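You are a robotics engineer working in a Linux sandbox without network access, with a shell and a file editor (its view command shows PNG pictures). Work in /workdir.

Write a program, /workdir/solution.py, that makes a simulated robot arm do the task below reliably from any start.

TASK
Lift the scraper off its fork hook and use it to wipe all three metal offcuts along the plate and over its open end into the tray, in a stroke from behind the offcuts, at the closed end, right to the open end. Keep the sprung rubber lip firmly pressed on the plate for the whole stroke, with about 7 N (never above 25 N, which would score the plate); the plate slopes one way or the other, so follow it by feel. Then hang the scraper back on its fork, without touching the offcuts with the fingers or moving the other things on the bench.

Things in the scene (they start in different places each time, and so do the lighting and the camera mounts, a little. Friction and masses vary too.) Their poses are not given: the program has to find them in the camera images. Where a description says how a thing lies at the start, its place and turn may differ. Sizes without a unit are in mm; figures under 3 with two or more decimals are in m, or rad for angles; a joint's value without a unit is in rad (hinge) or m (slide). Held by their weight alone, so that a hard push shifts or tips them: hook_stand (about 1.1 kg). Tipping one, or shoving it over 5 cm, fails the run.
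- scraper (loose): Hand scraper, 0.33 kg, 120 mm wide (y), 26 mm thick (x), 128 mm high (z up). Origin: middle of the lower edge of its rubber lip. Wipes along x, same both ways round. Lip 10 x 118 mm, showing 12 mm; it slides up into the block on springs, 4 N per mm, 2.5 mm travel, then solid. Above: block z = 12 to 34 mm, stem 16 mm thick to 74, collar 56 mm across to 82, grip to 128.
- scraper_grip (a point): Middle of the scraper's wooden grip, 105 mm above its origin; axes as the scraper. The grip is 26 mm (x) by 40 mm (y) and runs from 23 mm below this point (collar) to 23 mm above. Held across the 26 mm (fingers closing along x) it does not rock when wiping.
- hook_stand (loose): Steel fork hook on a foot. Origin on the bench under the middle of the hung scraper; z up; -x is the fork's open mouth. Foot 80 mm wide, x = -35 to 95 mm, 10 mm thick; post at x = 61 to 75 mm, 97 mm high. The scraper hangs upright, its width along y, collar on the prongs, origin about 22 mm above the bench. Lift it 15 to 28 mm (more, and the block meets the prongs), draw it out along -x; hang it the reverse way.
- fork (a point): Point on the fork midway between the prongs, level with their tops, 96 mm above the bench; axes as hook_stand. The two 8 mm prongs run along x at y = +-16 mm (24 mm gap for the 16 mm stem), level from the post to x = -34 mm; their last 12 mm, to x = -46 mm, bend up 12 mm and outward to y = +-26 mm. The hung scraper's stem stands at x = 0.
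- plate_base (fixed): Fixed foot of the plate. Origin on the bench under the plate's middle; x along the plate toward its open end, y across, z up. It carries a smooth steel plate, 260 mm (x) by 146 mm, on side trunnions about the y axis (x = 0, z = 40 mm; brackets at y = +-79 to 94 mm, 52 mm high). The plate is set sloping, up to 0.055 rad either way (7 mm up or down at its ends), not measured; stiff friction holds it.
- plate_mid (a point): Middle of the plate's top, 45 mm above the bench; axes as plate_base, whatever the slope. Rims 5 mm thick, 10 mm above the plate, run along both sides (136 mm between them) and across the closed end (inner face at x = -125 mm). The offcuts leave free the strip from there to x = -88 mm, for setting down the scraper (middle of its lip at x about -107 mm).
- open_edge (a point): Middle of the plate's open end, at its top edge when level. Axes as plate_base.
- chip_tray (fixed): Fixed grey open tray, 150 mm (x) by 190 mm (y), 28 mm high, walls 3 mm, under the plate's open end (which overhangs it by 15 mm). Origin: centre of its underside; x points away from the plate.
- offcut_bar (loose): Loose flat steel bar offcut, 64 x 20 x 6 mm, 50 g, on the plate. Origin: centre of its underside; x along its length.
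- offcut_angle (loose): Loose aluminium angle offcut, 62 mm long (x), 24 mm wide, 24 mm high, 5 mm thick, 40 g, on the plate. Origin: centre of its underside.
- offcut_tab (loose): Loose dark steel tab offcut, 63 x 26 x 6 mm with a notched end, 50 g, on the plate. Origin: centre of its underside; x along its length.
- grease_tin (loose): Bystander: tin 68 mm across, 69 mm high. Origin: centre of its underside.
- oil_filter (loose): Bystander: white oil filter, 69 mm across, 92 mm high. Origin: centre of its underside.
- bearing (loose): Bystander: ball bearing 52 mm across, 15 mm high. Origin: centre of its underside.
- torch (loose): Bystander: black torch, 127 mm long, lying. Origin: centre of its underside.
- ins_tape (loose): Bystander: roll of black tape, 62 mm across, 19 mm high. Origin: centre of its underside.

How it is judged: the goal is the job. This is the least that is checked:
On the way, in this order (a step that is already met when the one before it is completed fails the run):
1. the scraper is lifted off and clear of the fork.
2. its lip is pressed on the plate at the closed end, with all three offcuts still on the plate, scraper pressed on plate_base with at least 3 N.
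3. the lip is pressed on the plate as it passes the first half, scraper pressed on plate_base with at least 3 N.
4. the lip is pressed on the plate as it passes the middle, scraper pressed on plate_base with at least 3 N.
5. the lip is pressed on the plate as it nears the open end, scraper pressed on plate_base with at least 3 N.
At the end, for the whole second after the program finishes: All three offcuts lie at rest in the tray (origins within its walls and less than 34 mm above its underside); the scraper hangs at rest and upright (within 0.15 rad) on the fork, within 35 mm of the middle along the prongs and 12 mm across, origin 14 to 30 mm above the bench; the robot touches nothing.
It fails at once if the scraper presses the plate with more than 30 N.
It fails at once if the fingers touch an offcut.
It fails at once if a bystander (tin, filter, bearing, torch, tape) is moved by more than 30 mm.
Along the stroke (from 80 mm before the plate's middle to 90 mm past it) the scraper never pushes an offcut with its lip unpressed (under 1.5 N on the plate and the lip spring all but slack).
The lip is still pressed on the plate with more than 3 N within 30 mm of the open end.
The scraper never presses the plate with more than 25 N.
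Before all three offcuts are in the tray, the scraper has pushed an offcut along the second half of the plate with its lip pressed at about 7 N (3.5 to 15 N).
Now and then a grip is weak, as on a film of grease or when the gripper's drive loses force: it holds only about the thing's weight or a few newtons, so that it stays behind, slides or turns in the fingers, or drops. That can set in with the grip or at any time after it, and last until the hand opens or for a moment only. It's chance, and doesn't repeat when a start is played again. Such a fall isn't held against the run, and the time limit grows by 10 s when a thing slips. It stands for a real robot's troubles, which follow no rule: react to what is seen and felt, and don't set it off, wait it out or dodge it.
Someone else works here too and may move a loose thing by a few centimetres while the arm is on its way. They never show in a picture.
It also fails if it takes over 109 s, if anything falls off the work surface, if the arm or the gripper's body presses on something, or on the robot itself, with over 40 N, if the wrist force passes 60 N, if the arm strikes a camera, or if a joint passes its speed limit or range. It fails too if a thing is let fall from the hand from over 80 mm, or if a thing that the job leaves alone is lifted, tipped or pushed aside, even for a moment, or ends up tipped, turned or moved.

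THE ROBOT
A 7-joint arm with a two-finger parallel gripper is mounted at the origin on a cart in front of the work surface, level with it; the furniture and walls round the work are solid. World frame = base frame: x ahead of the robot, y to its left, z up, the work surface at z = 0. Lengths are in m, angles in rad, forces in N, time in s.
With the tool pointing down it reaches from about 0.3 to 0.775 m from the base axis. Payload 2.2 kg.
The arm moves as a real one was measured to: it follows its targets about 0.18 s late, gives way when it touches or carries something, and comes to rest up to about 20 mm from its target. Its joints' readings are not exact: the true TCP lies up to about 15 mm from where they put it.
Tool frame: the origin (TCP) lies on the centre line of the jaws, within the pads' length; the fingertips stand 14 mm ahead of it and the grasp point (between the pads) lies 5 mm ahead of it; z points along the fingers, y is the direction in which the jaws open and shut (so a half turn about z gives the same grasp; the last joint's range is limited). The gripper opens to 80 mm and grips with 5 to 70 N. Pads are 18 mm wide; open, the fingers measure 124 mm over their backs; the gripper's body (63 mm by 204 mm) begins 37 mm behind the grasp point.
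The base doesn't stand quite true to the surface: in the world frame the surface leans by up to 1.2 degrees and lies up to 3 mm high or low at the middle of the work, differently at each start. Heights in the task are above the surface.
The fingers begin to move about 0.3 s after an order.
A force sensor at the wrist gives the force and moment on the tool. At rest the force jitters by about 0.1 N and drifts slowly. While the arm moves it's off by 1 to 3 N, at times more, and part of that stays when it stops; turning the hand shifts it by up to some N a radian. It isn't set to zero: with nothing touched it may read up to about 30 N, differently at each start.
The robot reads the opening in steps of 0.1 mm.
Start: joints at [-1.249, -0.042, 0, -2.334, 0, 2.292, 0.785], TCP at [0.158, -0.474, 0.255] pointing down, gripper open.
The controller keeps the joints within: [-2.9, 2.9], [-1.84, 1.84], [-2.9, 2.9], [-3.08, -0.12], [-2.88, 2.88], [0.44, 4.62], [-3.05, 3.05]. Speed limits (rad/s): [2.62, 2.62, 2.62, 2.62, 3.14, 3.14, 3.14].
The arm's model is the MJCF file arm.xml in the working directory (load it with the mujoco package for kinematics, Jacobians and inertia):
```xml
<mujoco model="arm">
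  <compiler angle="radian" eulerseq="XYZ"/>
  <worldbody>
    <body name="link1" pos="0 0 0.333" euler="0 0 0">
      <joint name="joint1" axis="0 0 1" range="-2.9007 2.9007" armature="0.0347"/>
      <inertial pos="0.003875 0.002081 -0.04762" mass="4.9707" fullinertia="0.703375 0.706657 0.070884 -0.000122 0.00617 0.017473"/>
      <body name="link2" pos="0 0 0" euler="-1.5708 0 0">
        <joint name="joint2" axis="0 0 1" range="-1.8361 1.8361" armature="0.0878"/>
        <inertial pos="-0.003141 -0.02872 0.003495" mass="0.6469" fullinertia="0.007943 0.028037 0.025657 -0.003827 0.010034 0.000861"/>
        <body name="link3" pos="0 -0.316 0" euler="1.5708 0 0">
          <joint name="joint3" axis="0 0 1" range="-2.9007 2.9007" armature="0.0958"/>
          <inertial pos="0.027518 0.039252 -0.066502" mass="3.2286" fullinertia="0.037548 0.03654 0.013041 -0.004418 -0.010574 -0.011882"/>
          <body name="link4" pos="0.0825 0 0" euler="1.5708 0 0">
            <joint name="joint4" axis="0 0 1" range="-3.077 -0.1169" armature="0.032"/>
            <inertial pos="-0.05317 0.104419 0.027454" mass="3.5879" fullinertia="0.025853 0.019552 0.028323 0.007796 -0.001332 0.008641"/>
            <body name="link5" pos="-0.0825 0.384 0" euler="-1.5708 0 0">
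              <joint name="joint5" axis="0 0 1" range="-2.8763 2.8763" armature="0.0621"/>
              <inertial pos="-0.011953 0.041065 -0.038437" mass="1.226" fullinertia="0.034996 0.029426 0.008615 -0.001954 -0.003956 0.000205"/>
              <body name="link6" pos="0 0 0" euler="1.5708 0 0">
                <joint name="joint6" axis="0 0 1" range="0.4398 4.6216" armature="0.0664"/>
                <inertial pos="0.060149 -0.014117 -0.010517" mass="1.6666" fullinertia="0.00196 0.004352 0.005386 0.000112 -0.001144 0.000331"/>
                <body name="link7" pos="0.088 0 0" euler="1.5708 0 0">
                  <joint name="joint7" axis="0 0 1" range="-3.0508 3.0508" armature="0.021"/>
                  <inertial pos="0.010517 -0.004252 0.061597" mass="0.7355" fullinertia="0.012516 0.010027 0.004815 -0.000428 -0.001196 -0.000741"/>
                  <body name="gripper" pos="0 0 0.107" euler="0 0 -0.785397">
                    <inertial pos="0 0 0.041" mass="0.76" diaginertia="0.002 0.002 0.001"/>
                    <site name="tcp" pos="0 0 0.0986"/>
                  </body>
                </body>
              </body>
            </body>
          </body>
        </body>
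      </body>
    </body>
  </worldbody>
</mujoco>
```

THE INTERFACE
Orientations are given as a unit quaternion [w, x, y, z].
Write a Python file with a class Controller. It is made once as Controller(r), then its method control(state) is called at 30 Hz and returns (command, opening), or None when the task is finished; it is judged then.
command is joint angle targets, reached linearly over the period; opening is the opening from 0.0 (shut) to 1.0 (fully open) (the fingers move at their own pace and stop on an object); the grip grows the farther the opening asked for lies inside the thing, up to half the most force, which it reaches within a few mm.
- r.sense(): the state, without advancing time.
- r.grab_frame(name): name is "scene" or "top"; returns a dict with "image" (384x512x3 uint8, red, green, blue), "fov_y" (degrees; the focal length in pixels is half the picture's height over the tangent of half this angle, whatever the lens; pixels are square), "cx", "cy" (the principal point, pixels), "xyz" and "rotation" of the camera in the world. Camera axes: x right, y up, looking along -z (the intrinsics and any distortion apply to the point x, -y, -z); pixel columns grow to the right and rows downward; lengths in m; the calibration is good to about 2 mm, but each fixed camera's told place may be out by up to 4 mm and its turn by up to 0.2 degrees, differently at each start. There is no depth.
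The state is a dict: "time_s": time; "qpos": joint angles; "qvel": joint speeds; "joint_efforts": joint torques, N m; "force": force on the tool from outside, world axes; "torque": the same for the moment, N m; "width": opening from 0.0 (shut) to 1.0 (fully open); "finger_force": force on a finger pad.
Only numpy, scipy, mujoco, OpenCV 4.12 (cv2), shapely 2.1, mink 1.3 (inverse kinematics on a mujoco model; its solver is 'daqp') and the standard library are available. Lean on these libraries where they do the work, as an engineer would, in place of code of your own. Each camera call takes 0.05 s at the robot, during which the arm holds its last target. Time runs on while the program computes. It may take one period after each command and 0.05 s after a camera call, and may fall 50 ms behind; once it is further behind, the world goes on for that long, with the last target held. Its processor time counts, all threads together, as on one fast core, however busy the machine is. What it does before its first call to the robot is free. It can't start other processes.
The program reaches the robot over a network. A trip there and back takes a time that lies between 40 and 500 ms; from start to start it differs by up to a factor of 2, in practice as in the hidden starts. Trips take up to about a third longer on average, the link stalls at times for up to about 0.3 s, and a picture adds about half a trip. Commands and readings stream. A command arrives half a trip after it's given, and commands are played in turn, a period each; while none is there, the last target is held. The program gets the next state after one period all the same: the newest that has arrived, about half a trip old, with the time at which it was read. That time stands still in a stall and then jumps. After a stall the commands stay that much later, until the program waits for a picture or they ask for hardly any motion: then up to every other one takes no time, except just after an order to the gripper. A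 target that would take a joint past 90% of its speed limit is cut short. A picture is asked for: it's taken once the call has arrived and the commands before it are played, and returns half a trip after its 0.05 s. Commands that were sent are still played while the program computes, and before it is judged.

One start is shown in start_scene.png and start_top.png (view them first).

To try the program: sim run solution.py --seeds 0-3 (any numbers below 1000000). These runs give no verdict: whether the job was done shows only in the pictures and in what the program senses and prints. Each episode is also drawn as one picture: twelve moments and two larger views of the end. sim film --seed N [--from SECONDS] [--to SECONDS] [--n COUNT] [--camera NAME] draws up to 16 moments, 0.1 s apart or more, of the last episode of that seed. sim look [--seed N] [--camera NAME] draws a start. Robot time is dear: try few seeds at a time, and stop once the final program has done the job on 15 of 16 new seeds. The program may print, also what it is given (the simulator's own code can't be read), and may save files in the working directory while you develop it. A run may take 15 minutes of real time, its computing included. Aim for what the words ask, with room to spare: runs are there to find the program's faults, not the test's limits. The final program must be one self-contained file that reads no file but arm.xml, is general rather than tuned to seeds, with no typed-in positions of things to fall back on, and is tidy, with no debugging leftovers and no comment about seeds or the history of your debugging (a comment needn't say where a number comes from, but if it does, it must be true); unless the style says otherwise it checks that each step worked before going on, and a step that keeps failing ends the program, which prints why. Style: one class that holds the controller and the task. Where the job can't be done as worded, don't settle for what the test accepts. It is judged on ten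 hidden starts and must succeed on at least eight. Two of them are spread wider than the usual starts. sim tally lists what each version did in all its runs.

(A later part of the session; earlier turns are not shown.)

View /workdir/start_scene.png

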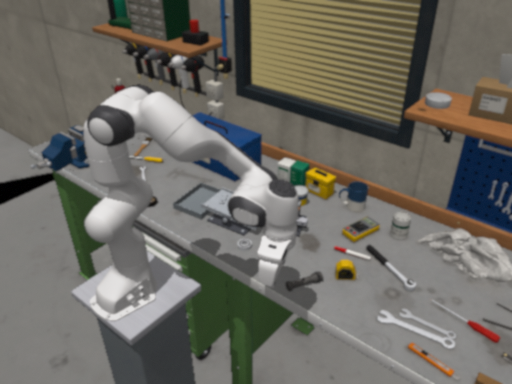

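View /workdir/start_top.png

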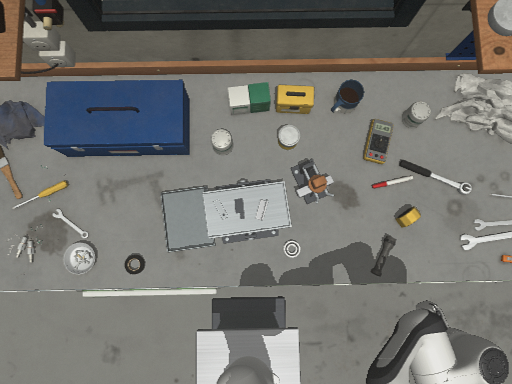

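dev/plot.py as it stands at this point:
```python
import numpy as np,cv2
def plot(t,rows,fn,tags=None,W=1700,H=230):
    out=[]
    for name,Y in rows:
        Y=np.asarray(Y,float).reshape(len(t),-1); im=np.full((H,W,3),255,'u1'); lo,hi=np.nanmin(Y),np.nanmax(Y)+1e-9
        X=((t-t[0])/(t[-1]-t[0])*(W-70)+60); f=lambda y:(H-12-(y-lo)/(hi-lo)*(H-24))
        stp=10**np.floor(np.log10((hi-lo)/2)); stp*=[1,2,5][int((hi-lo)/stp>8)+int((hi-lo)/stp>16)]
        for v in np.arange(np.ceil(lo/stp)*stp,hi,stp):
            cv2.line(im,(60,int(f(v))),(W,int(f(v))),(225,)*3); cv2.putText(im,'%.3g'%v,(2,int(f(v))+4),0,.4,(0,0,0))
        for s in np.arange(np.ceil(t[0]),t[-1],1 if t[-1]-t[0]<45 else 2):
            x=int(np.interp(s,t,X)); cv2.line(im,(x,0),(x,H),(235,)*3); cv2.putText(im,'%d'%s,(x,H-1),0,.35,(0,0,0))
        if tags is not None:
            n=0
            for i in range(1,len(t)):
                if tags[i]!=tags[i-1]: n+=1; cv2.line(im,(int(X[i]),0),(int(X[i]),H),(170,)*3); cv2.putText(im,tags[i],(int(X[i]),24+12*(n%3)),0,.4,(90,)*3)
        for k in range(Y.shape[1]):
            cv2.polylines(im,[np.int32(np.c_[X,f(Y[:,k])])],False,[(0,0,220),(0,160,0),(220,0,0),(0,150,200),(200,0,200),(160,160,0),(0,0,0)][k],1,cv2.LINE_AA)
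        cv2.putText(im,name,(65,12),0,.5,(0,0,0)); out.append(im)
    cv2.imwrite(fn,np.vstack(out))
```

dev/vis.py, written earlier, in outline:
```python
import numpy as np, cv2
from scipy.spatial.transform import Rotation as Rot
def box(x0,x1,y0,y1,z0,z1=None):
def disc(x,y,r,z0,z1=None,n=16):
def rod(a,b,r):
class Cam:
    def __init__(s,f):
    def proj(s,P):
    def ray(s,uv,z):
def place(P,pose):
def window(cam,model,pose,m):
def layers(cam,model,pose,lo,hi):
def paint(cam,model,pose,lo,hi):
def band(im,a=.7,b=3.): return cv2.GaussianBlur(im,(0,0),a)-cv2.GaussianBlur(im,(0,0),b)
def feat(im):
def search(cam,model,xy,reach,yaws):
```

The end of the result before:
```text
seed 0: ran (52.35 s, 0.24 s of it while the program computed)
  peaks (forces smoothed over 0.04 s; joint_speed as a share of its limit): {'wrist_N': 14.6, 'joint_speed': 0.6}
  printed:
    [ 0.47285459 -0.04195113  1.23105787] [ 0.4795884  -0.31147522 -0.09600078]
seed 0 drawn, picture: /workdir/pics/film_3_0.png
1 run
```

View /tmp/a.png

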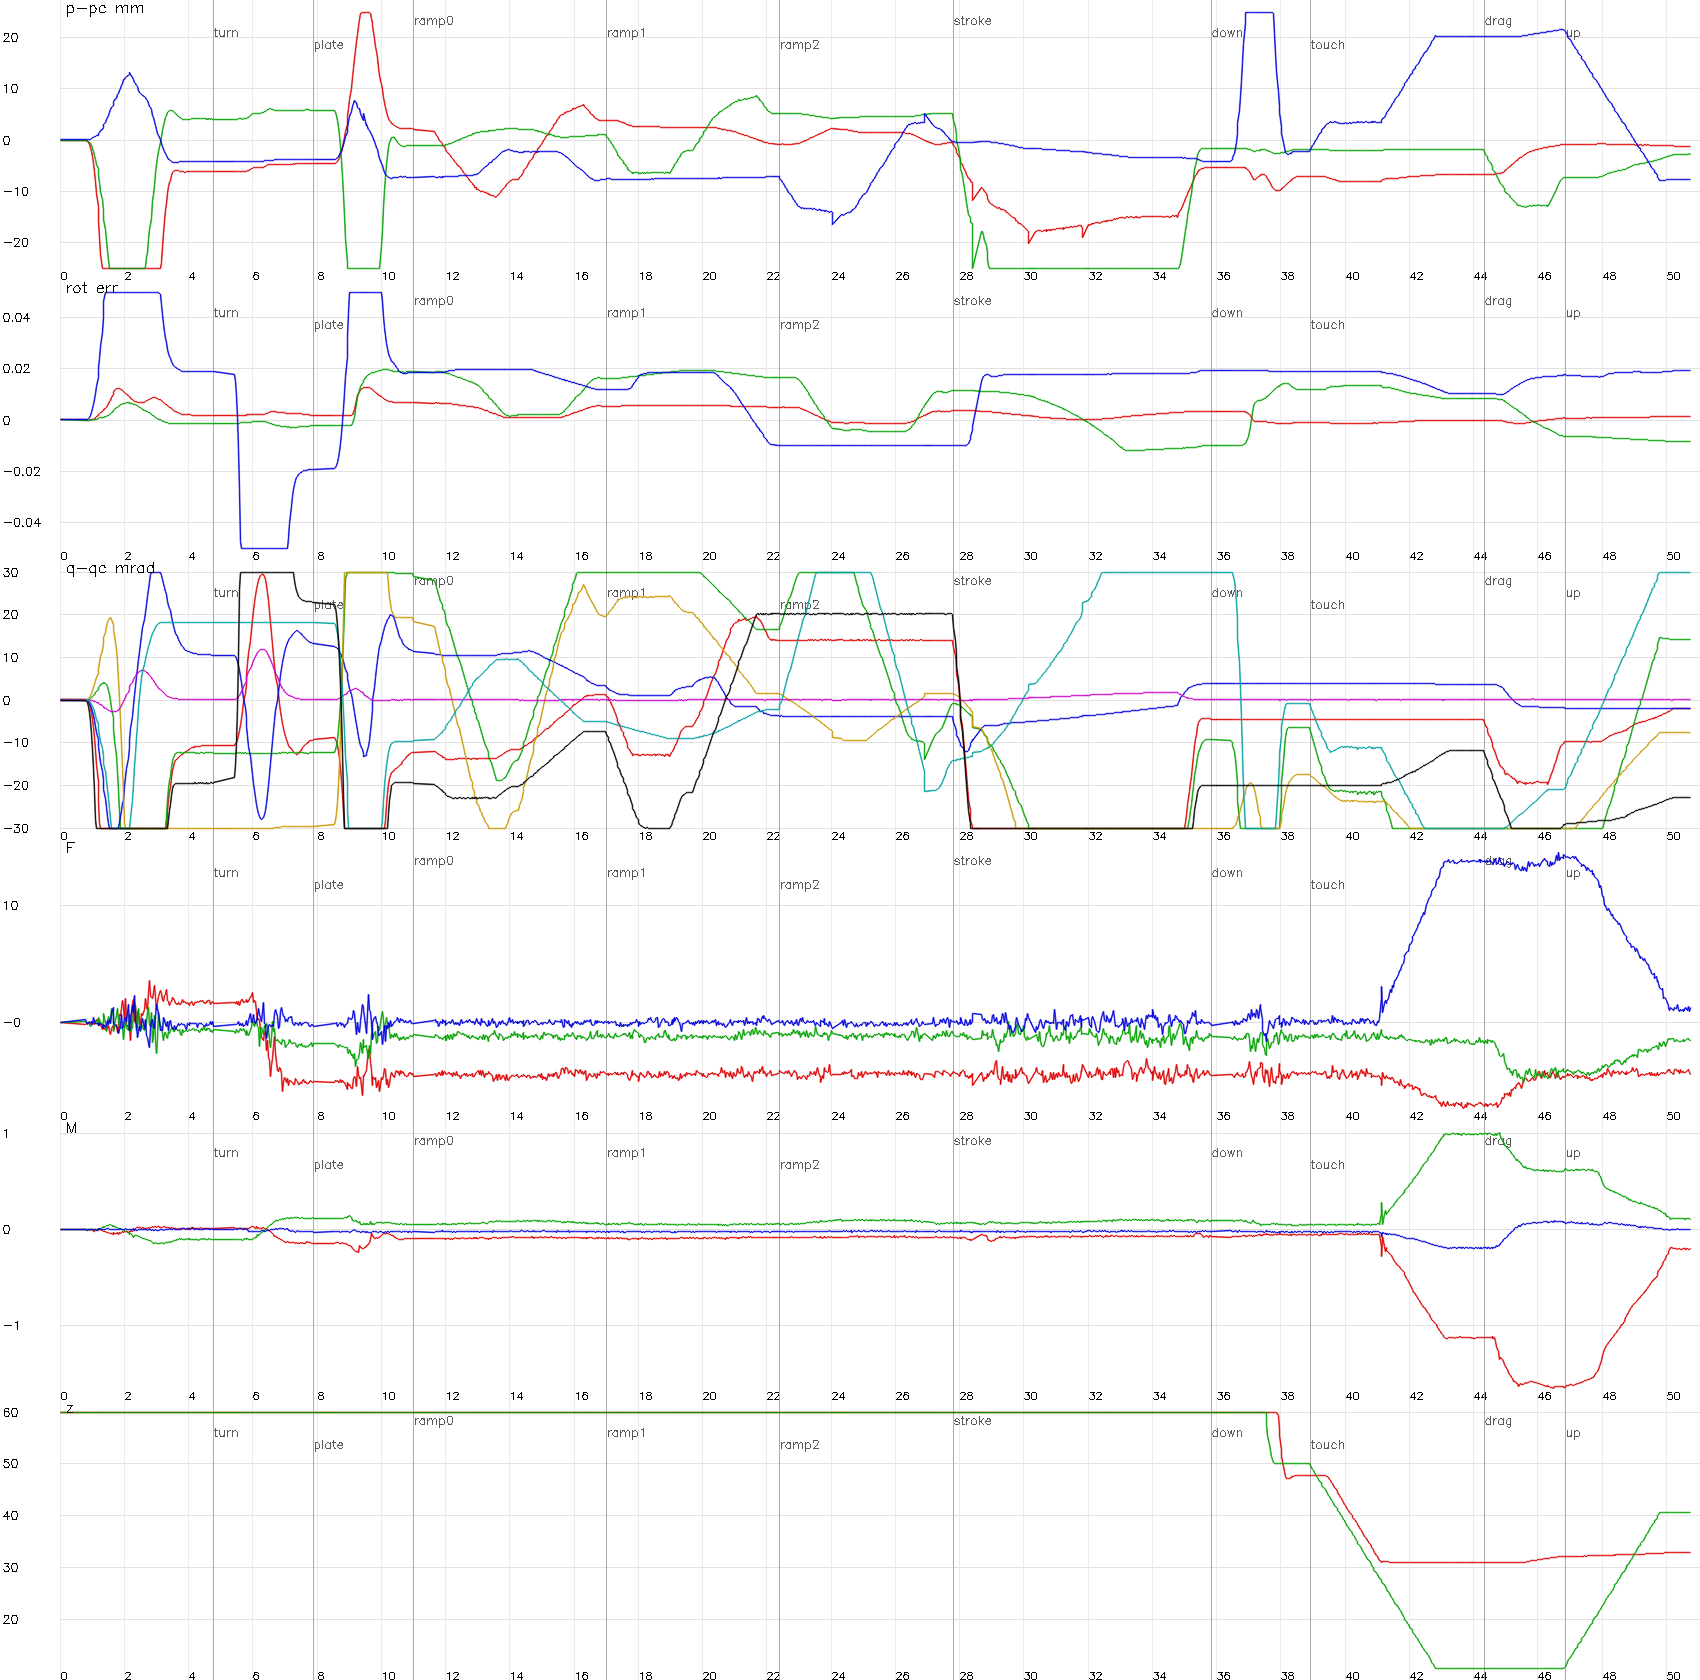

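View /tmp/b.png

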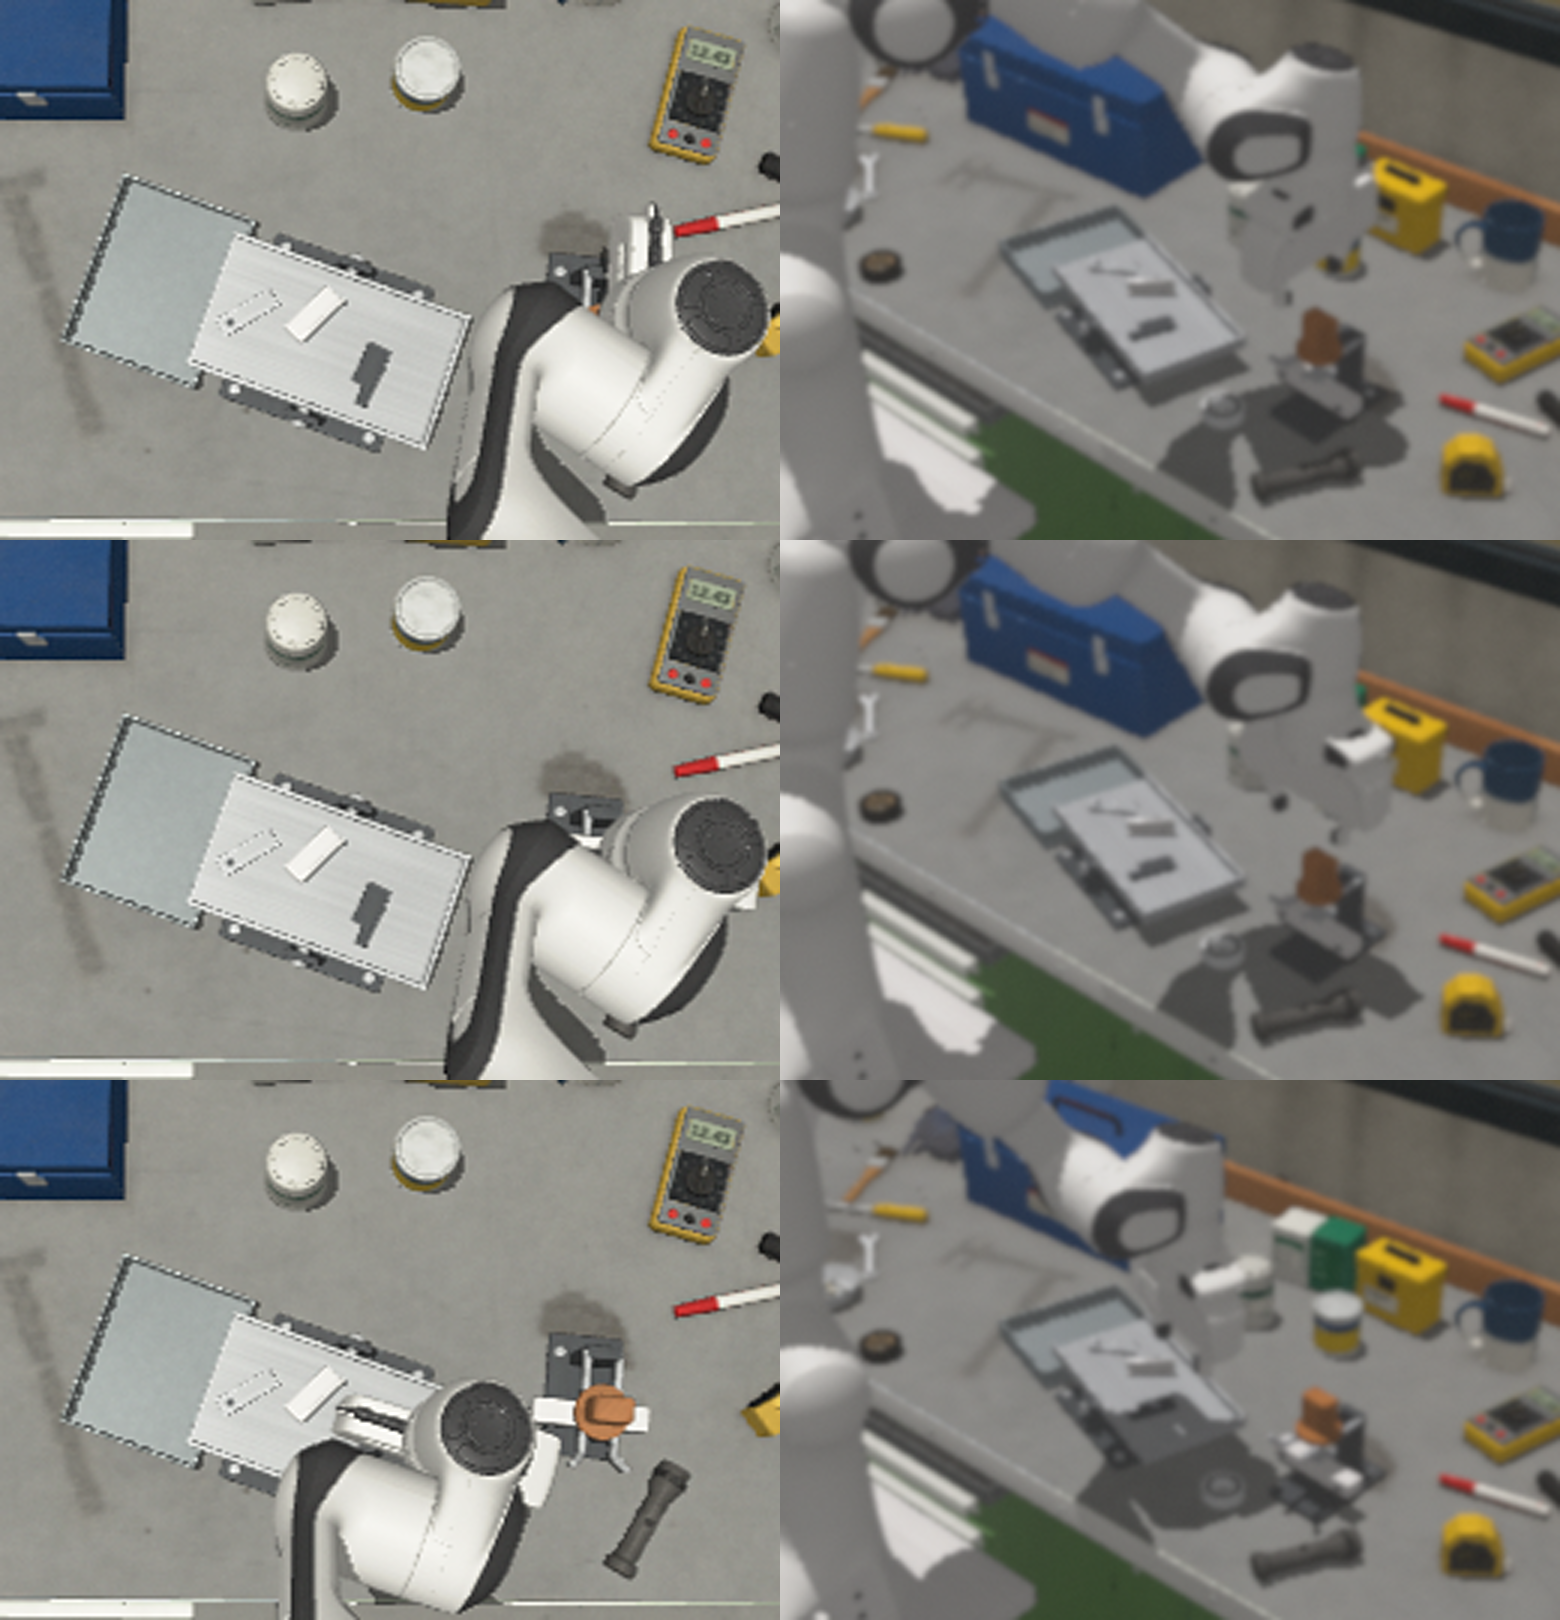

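```bash
cd /workdir; cat > dev/ident.py <<'E'
import sys;sys.path.insert(0,'dev')
from plot import *;import pickle,mujoco
np.set_printoptions(precision=3,suppress=True,linewidth=150)
L,pics,P,S=pickle.load(open('dev/e1.pkl','rb'));g=lambda k:np.array([l[k] for l in L]);t=g('time_s')
m=mujoco.MjModel.from_xml_path('arm.xml');d=mujoco.MjData(m)
q,qc,qv,tau=g('qpos'),g('qc'),g('qvel'),g('joint_efforts')
G=[];Js=[]
for a in q:
    d.qpos[:]=a;mujoco.mj_forward(m,d);G.append(d.qfrc_bias.copy());J=np.zeros((6,7));mujoco.mj_jacSite(m,d,J[:3],J[3:],0);Js.append(J)
G=np.array(G);Js=np.array(Js)
for lag in range(2,10):
    e=np.roll(qc,lag,0)-q
    A=[]
    for i in range(len(t)):
        J=Js[i];A.append(np.c_[np.diag(e[i]),J[:3].T@J[:3]@e[i],J[3:].T@J[3:]@e[i],-np.diag(qv[i]),-J[:3].T@J[:3]@qv[i],-J[3:].T@J[3:]@qv[i],np.eye(7)])
    A=np.array(A);ok=(t>1.5)&(t<26);x=np.linalg.lstsq(A[ok].reshape(-1,A.shape[2]),(tau-G)[ok].ravel(),rcond=None)[0]
    print(lag,x,((A@x-(tau-G))[ok]).std(0))
e=np.roll(qc,5,0)-q
Kq=np.array([40,30,50,25,35,25,10.]);Kd=np.array([4,6,5,5,3,2,1.]);Kx=np.array([750]*3+[15]*3);Kxd=np.array([37]*3+[2]*3)
mod=np.array([Kq*e[i]+J.T@(Kx*(J@e[i]))-Kd*qv[i]-J.T@(Kxd*(J@qv[i])) for i,J in enumerate(Js)])
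plot(t,[('j%d eff-G, model, qvel*20'%(k+1),np.clip(np.c_[(tau-G)[:,k],mod[:,k],np.clip(qv[:,k]*20,-1,1)],-4,4)) for k in range(7)],'/tmp/a.png',g('tag'))
E
python dev/ident.py
```

View /tmp/a.png

```text
2 [ 39.395  35.658  27.511  23.997  28.268  19.967   3.176  71.102   1.312  12.387   9.829  -1.227   7.971 -10.744   4.388   0.711  11.516   0.176
  -0.618  -0.896  -0.655   0.856   0.071   0.194   0.166] [0.3   0.391 0.21  0.513 0.147 0.158 0.312]
3 [ 42.544  38.073  29.13   26.252  26.796  21.796   4.387  94.185   1.723  12.094  10.14    0.044   8.576 -12.165   4.589   1.008  15.832   0.246
  -0.6    -0.791  -0.632   0.767   0.069   0.181   0.158] [0.26  0.335 0.196 0.456 0.143 0.134 0.297]
4 [ 44.703  39.992  31.232  28.09   25.364  23.576   6.084 124.908   2.4    11.321  10.107   1.347   8.948 -13.504   4.587   1.362  20.674   0.371
  -0.574  -0.666  -0.599   0.653   0.067   0.158   0.144] [0.221 0.274 0.181 0.39  0.137 0.11  0.274]
5 [ 45.791  41.183  33.782  29.346  24.231  25.084   8.23  163.386   3.616  10.133   9.681   2.428   9.045 -14.813   4.302   1.717  25.366   0.593
  -0.537  -0.519  -0.553   0.513   0.062   0.12    0.122] [0.188 0.213 0.167 0.318 0.126 0.091 0.239]
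6 [ 46.036  41.465  36.437  29.982  23.546  26.01   10.399 207.917   5.743   8.667   8.863   2.944   8.866 -16.162   3.671   1.937  28.826   0.942
  -0.488  -0.356  -0.493   0.348   0.053   0.064   0.092] [0.169 0.155 0.153 0.243 0.109 0.083 0.188]
7 [ 45.817  40.907  38.624  30.069  23.183  26.194  11.721 253.738   8.797   7.062   7.741   2.585   8.43  -17.114   2.72    1.857  29.687   1.329
  -0.43   -0.191  -0.424   0.173   0.038  -0.007   0.058] [0.17  0.108 0.142 0.177 0.088 0.089 0.124]
8 [ 45.347  40.096  39.78   29.67   22.73   26.008  11.659 291.426  11.73    5.398   6.51    1.135   7.724 -16.587   1.638   1.473  26.639   1.497
  -0.378  -0.056  -0.363   0.028   0.023  -0.072   0.031] [0.192 0.084 0.146 0.146 0.074 0.101 0.071]
9 [ 44.807  39.751  39.454  28.916  21.786  26.016  10.758 310.998  13.192   3.73    5.315  -1.365   6.746 -14.196   0.631   0.983  19.515   1.286
  -0.351   0.014  -0.331  -0.043   0.016  -0.105   0.021] [0.224 0.094 0.175 0.167 0.073 0.111 0.084]
```

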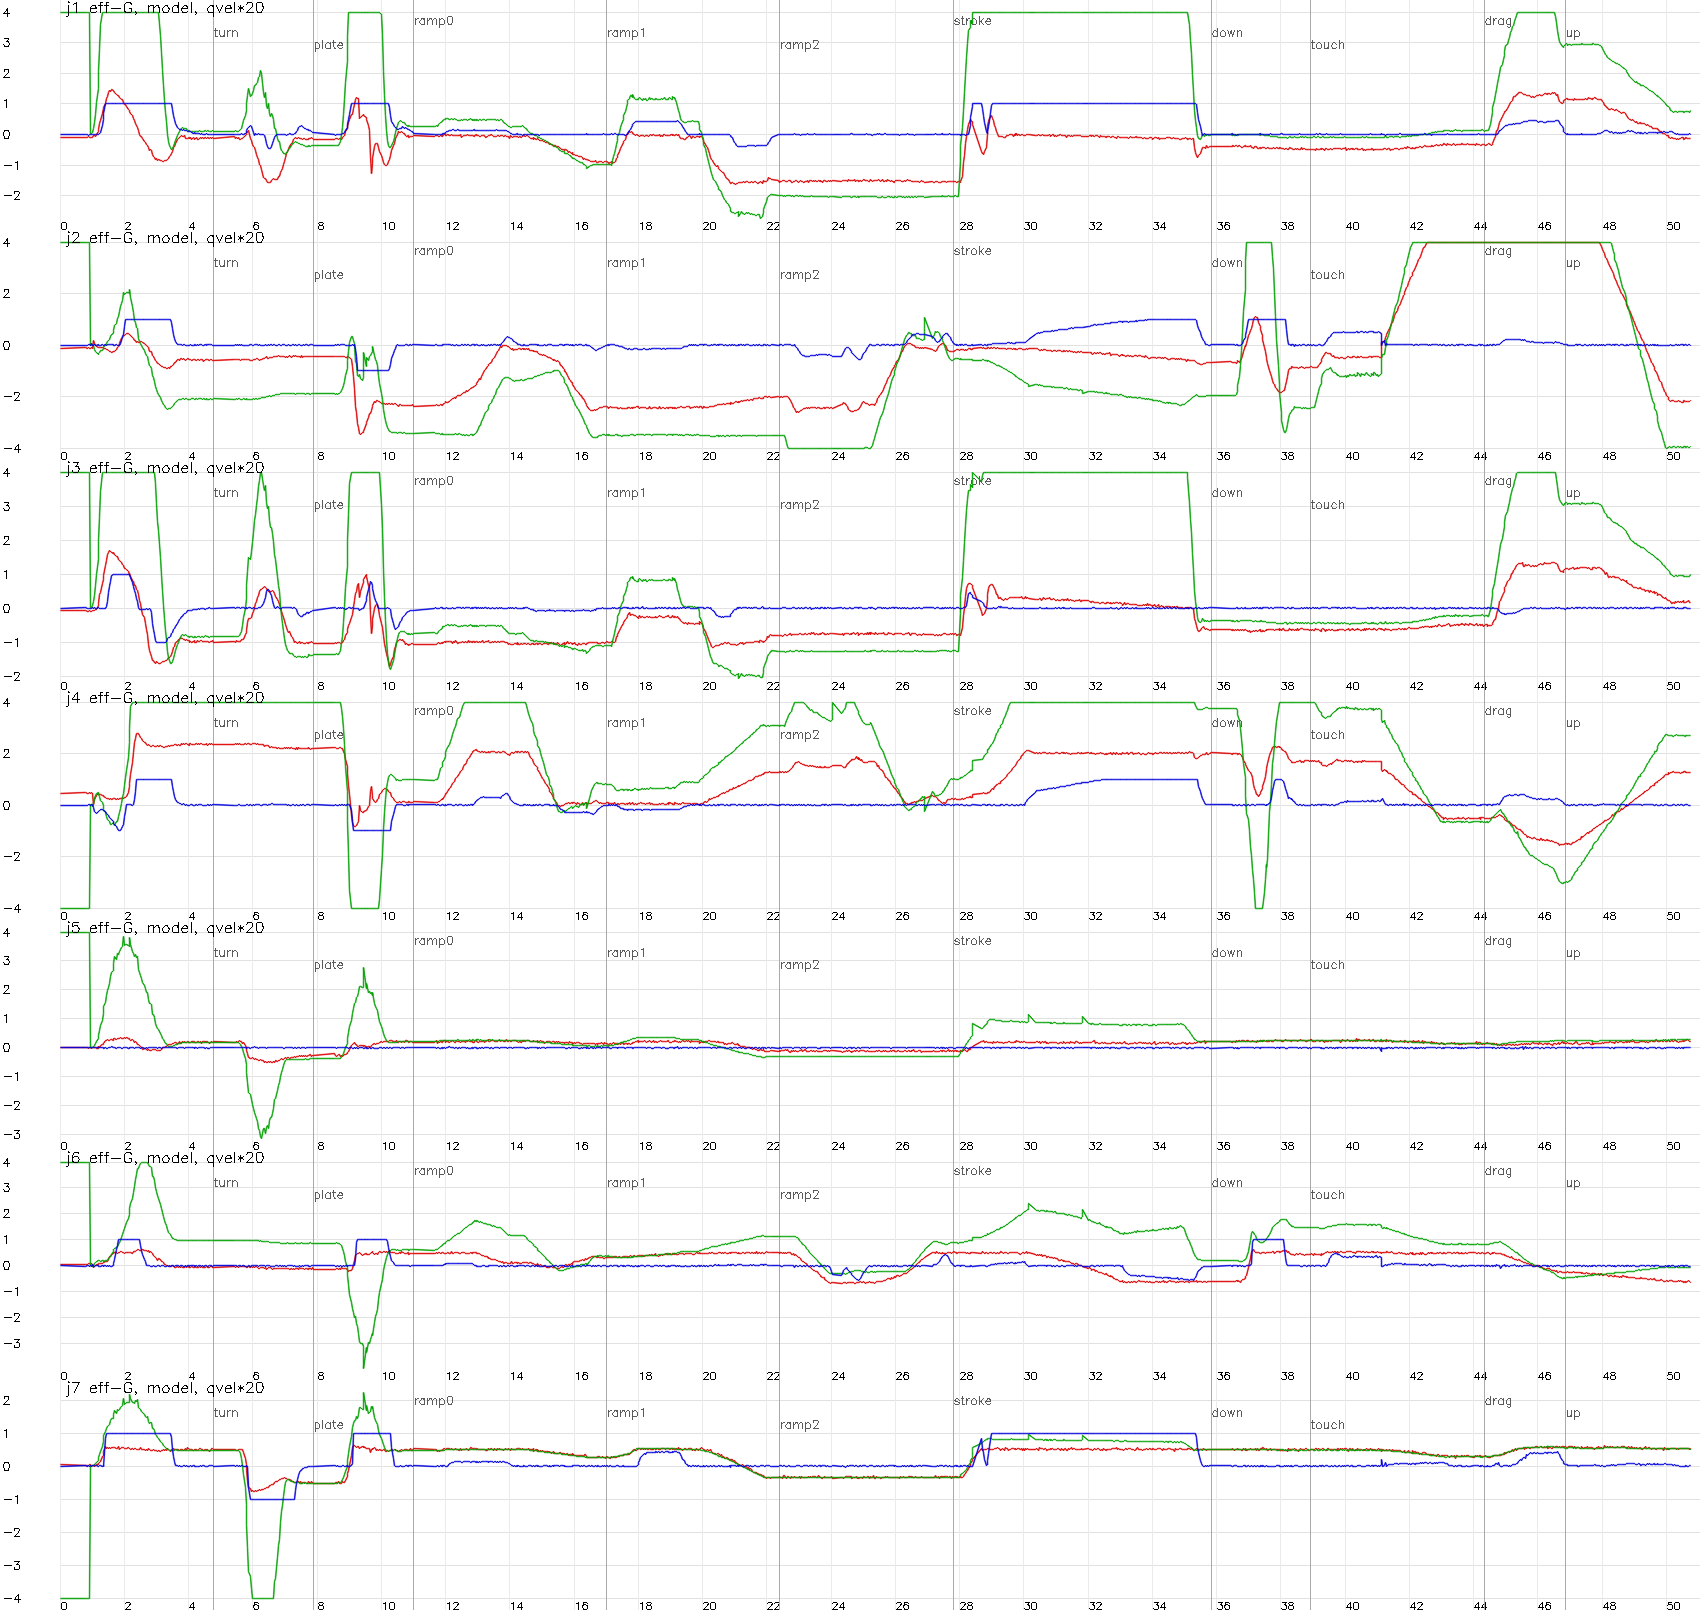

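```bash
cd /workdir; cat > dev/ident2.py <<'E'
exec(open('dev/ident.py').read().split('for lag')[0])
for lag in (7,8,9,10,11):
    e=np.roll(qc,lag,0)-q
    A=[]
    for i in range(len(t)):
        J=Js[i];A.append(np.c_[np.diag(e[i]),J.T*(J@e[i]),-np.diag(qv[i]),-J[:3].T@J[:3]@qv[i],-J[3:].T@J[3:]@qv[i],np.eye(7)])
    A=np.array(A);ok=(t>1.5)&(np.abs(np.roll(qc,5,0)-np.roll(qc,12,0)).max(1)<(.004 if lag==7 else 9))&((t<26)|(t>36.5))
    x=np.linalg.lstsq(A[ok].reshape(-1,A.shape[2]),(tau-G)[ok].ravel(),rcond=None)[0]
    print(lag,x[:7],x[7:13],x[13:20],x[20:22],x[22:],((A@x-(tau-G))[ok]).std(0),sep='\n  ')
E
python dev/ident2.py
```

```text
7
  [44.375 30.888 42.64  30.613 63.582 24.814 12.305]
  [282.324 314.807 397.668  15.164  12.27   12.148]
  [2.005 8.286 7.794 5.918 2.684 5.366 1.626]
  [25.807  0.239]
  [-0.381  0.127 -0.3   -0.27   0.041 -0.164  0.02 ]
  [0.077 0.108 0.086 0.09  0.035 0.055 0.021]
8
  [42.027 34.822 47.543 23.984 25.944 24.364 11.807]
  [333.018 321.6   380.38   19.236   9.936  11.654]
  [ 4.411  6.584  3.043  6.264 -3.239  2.228  1.429]
  [33.556  1.566]
  [-0.365  0.114 -0.256 -0.229  0.038 -0.178  0.03 ]
  [0.152 0.129 0.137 0.153 0.056 0.124 0.057]
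9
  [42.513 34.647 45.718 24.36  23.489 24.454 11.381]
  [328.737 325.191 382.142  22.249  10.107  12.544]
  [ 2.985  5.444 -0.534  5.525 -2.851  1.413  1.006]
  [23.107  1.267]
  [-0.358  0.119 -0.249 -0.236  0.033 -0.181  0.024]
  [0.182 0.141 0.157 0.167 0.055 0.119 0.067]
10
  [42.848 34.493 43.21  24.697 20.124 24.495 10.714]
  [315.943 324.316 381.987  23.87   10.122  12.602]
  [ 1.503  4.309 -3.68   4.608 -1.799  0.569  0.587]
  [12.2    0.824]
  [-0.361  0.115 -0.254 -0.226  0.034 -0.177  0.031]
  [0.211 0.18  0.189 0.202 0.061 0.113 0.098]
11
  [43.755 34.117 39.941 25.347 15.464 24.528  9.958]
  [295.575 322.174 381.748  23.415  10.146  12.661]
  [ 0.03   3.111 -6.015  3.627 -1.049 -0.278  0.215]
  [1.365 0.361]
  [-0.366  0.105 -0.263 -0.21   0.032 -0.167  0.039]
  [0.228 0.223 0.218 0.238 0.068 0.105 0.121]
```

```bash
cd /workdir; cat > dev/servo.py <<'E'
import sys;sys.path.insert(0,'dev')
import numpy as np,mujoco,mink,collections,time
from plot import plot
from scipy.spatial.transform import Rotation as Rot
def down(th): return Rot.from_euler('z',th-np.pi/2).as_matrix()@np.diag([1,-1,-1.])
KQ=np.array([42,33,47,25,35,25,11.]);KX=np.array([350,350,390,15,13,13.]);FR=np.array([.75,1.15,.6,1.05,.6,.55,.48])
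class Arm:
    def __init__(s,seed,delay):
        g=np.random.default_rng(seed);s.m=mujoco.MjModel.from_xml_path('arm.xml');s.m.opt.timestep=1/600;s.m.opt.gravity[:]=0;s.m.opt.noslip_iterations=3
        s.m.dof_frictionloss[:]=FR*g.uniform(.75,1.25,7);s.m.dof_solimp[:,:2]=.999;s.m.dof_solref[:,0]=.004
        s.d=mujoco.MjData(s.m);s.d.qpos[:]=[-1.249,-.042,0,-2.334,0,2.292,.785];s.Q=collections.deque([s.d.qpos.copy()]*delay);s.last=s.d.qpos.copy();s.b=np.array([.4,1.4,.3,-1.2,0,-.1,0]);s.F=np.zeros(3)
    def step(s,qc):
        s.Q.append(qc.copy());qc=s.Q.popleft();J=np.zeros((6,7));d=s.d
        for i in range(20):
            mujoco.mj_step1(s.m,d);mujoco.mj_jacSite(s.m,d,J[:3],J[3:],0);e=s.last+(qc-s.last)*(i+1)/20-d.qpos
            p=d.site_xpos[0];v=J[:3]@d.qvel;pen=(.1+.06*p[1])-p[2];n=max(0,4000*pen-(30*v[2] if pen>0 else 0));s.F=np.r_[-.7*n*v[:2]/(np.hypot(*v[:2])+.004),n]
            d.qfrc_applied[:]=KQ*e+J.T@(KX*(J@e))-np.array([4,6,5,5,3,2,1.])*d.qvel-J.T@(np.array([37]*3+[2]*3)*(J@d.qvel))+s.b+J[:3].T@s.F+J[3:].T@np.cross([0,0,-.09],s.F)
            mujoco.mj_step2(s.m,d)
        s.last=qc;return d.qpos.copy()
def test(seed,delay,comp,ki,play,show=False):
    A=Arm(seed,delay);m=mujoco.MjModel.from_xml_path('arm.xml');cfg=mink.Configuration(m);q=A.d.qpos.copy();cfg.update(q);meas=mink.Configuration(m)
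    ft=mink.FrameTask('tcp','site',1.,.3);pt=mink.PostureTask(m,[0,0,.01,0,0,0,0]);pt.set_target(q*[1,1,0,1,1,1,1]);lim=[mink.ConfigurationLimit(m)]
    T=cfg.get_transform_frame_to_world('tcp','site');S=dict(p=T.translation(),R=T.rotation().as_matrix(),press=0,tag='')
    def move(p,R,T,lin=False):
        p0,R0=S['p'],S['R']; v=Rot.from_matrix(R@R0.T).as_rotvec(); n=int(T*30)
        for i in range(1,n+1):
            u=i/n;u=u if lin else u*u*(3-2*u);S['p']=p0+(np.array(p)-p0)*u;S['R']=Rot.from_rotvec(v*u).as_matrix()@R0;yield
        S['tag']='w'
        for i in range(36): yield
        ends.append(err.copy());S['tag']='m'
    def run():
        for p,th,T in [((.48,-.3,.2),0,2.5),((.48,-.3,.12),0,2.5),((.48,-.3,.141),0,1),((.4,-.3,.141),0,2),((.45,-.14,.18),1.3,2),((.45,-.14,.095),1.3,2.5)]: yield from move(p,down(th),T)
        S['press']=7;yield from move(S['p'],S['R'],.5);yield from move((.52,.1,.095),S['R'],8,True)
    trim=np.zeros(6);s=np.zeros(7);H=collections.deque([(S['p'],S['R'])]*18,18);log=[];ends=[];W=0;t0=time.time()
    for _ in run():
        meas.update(q);T=meas.get_transform_frame_to_world('tcp','site');p,R=T.translation(),T.rotation().as_matrix();H.append((S['p'],S['R']))
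        E=np.c_[np.array([h[0] for h in H][:12])-p,Rot.from_matrix(np.array([h[1] for h in H][:12])@R.T).as_rotvec()]
        if S['press']: E[:,2]=(A.F[2]-W)/800
        err=E[np.argmin(np.linalg.norm(E*[1,1,1,.2,.2,.2],axis=1))];lim_=np.array([.006]*3+[.02]*3);dead=np.array([.0003]*3+[.001]*3)
        trim+=ki/30*np.clip(err-np.clip(err,-dead,dead),-lim_,lim_)
        ft.set_target(mink.SE3.from_rotation_and_translation(mink.SO3.from_matrix(Rot.from_rotvec(trim[3:]).as_matrix()@S['R']),S['p']+trim[:3]))
        q0=cfg.q
        for i in range(2): cfg.integrate_inplace(mink.solve_ik(cfg,[ft,pt],1.,'daqp',1e-6,limits=lim),1.)
        s=np.clip(s+(cfg.q-q0)/play,-1,1);J=np.zeros((6,7));mujoco.mj_jacSite(m,cfg.data,J[:3],J[3:],0)
        W+=np.clip(S['press']-W,-.3,.3)
        qc=cfg.q+np.linalg.solve(np.diag(KQ)+J.T@(KX[:,None]*J),comp*FR*s-J[2]*W);q=A.step(qc);log.append((err.copy(),A.F.copy(),S['tag'],trim.copy()))
    e=np.array([l[0] for l in log]);F=np.array([l[1] for l in log])
    if show: plot(np.arange(len(e))/30,[('e',np.clip(e[:,:3]*1e3,-10,10)),('r',np.clip(e[:,3:],-.03,.03)),('F',F),('trim',[l[3] for l in log])],'/tmp/a.png',[l[2] for l in log])
    ends=np.abs(ends)[:5];return ends[:,:3].max()*1e3,ends[:,:3].mean()*1e3,ends[:,3:].max()*1e3,np.abs(e[150:,:2]).max()*1e3,F[-250:-40,2].min(),F[-250:-40,2].max()
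def job(c): return c,np.mean([test(sd,dl,*c) for sd,dl in((0,7),(1,11),(2,9))],0).round(2)
if __name__=='__main__':
    import multiprocessing as mp
    for r in mp.Pool(4).map(job,[(0,1.5,5e-4)]+[(c,k,p) for c in(.7,.9) for k in(1.,1.5) for p in(2e-4,1e-3)]): print(r)
    test(1,9,.8,1.3,4e-4,True)
E
OMP_NUM_THREADS=1 python dev/servo.py
python - <<'E'
import sys;sys.path.insert(0,'dev')
from vis import *;import pickle,mujoco
L,pics,P,S=pickle.load(open('dev/e1.pkl','rb'));m=mujoco.MjModel.from_xml_path('arm.xml');d=mujoco.MjData(m);o=[]
for tag,a,b,st in pics:
    d.qpos[:]=st['qpos'];mujoco.mj_kinematics(m,d);p=d.site_xpos[0];z=d.site_xmat[0].reshape(3,3)[:,2];r=[]
    for f in(a,b):
        c=Cam(f);u=c.proj(p-.26*z).astype(int);im=cv2.getRectSubPix(f['image'],(81,81),tuple(map(float,u)))[...,::-1];im=cv2.resize(im,None,fx=5,fy=5,interpolation=0)
        for h in(0,.1,.2056,.26,.28,.3): cv2.circle(im,tuple(((c.proj(p-h*z)-u+40.5)*5).astype(int)),2,(0,0,255),-1)
        r.append(im)
    o.append(np.vstack(r))
cv2.imwrite('/tmp/b.png',np.hstack(o))
E
```

View /tmp/a.png

View /tmp/b.png

```text
((0, 1.5, 0.0005), array([4.24, 1.02, 4.82, 7.32, 6.74, 9.66]))
((0.7, 1.0, 0.0002), array([1.88, 0.82, 2.72, 5.04, 6.89, 8.82]))
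((0.7, 1.0, 0.001), array([2.12, 0.83, 3.02, 5.01, 6.9 , 8.84]))
((0.7, 1.5, 0.0002), array([2.42, 0.97, 2.69, 5.58, 7.31, 8.93]))
((0.7, 1.5, 0.001), array([2.67, 0.96, 2.5 , 5.19, 7.28, 9.3 ]))
((0.9, 1.0, 0.0002), array([1.46, 0.5 , 3.09, 4.9 , 6.8 , 8.78]))
((0.9, 1.0, 0.001), array([1.77, 0.66, 2.55, 4.84, 6.75, 8.78]))
((0.9, 1.5, 0.0002), array([2.21, 0.71, 3.14, 5.53, 7.19, 8.68]))
((0.9, 1.5, 0.001), array([2.24, 0.76, 2.69, 5.39, 6.89, 8.95]))
```

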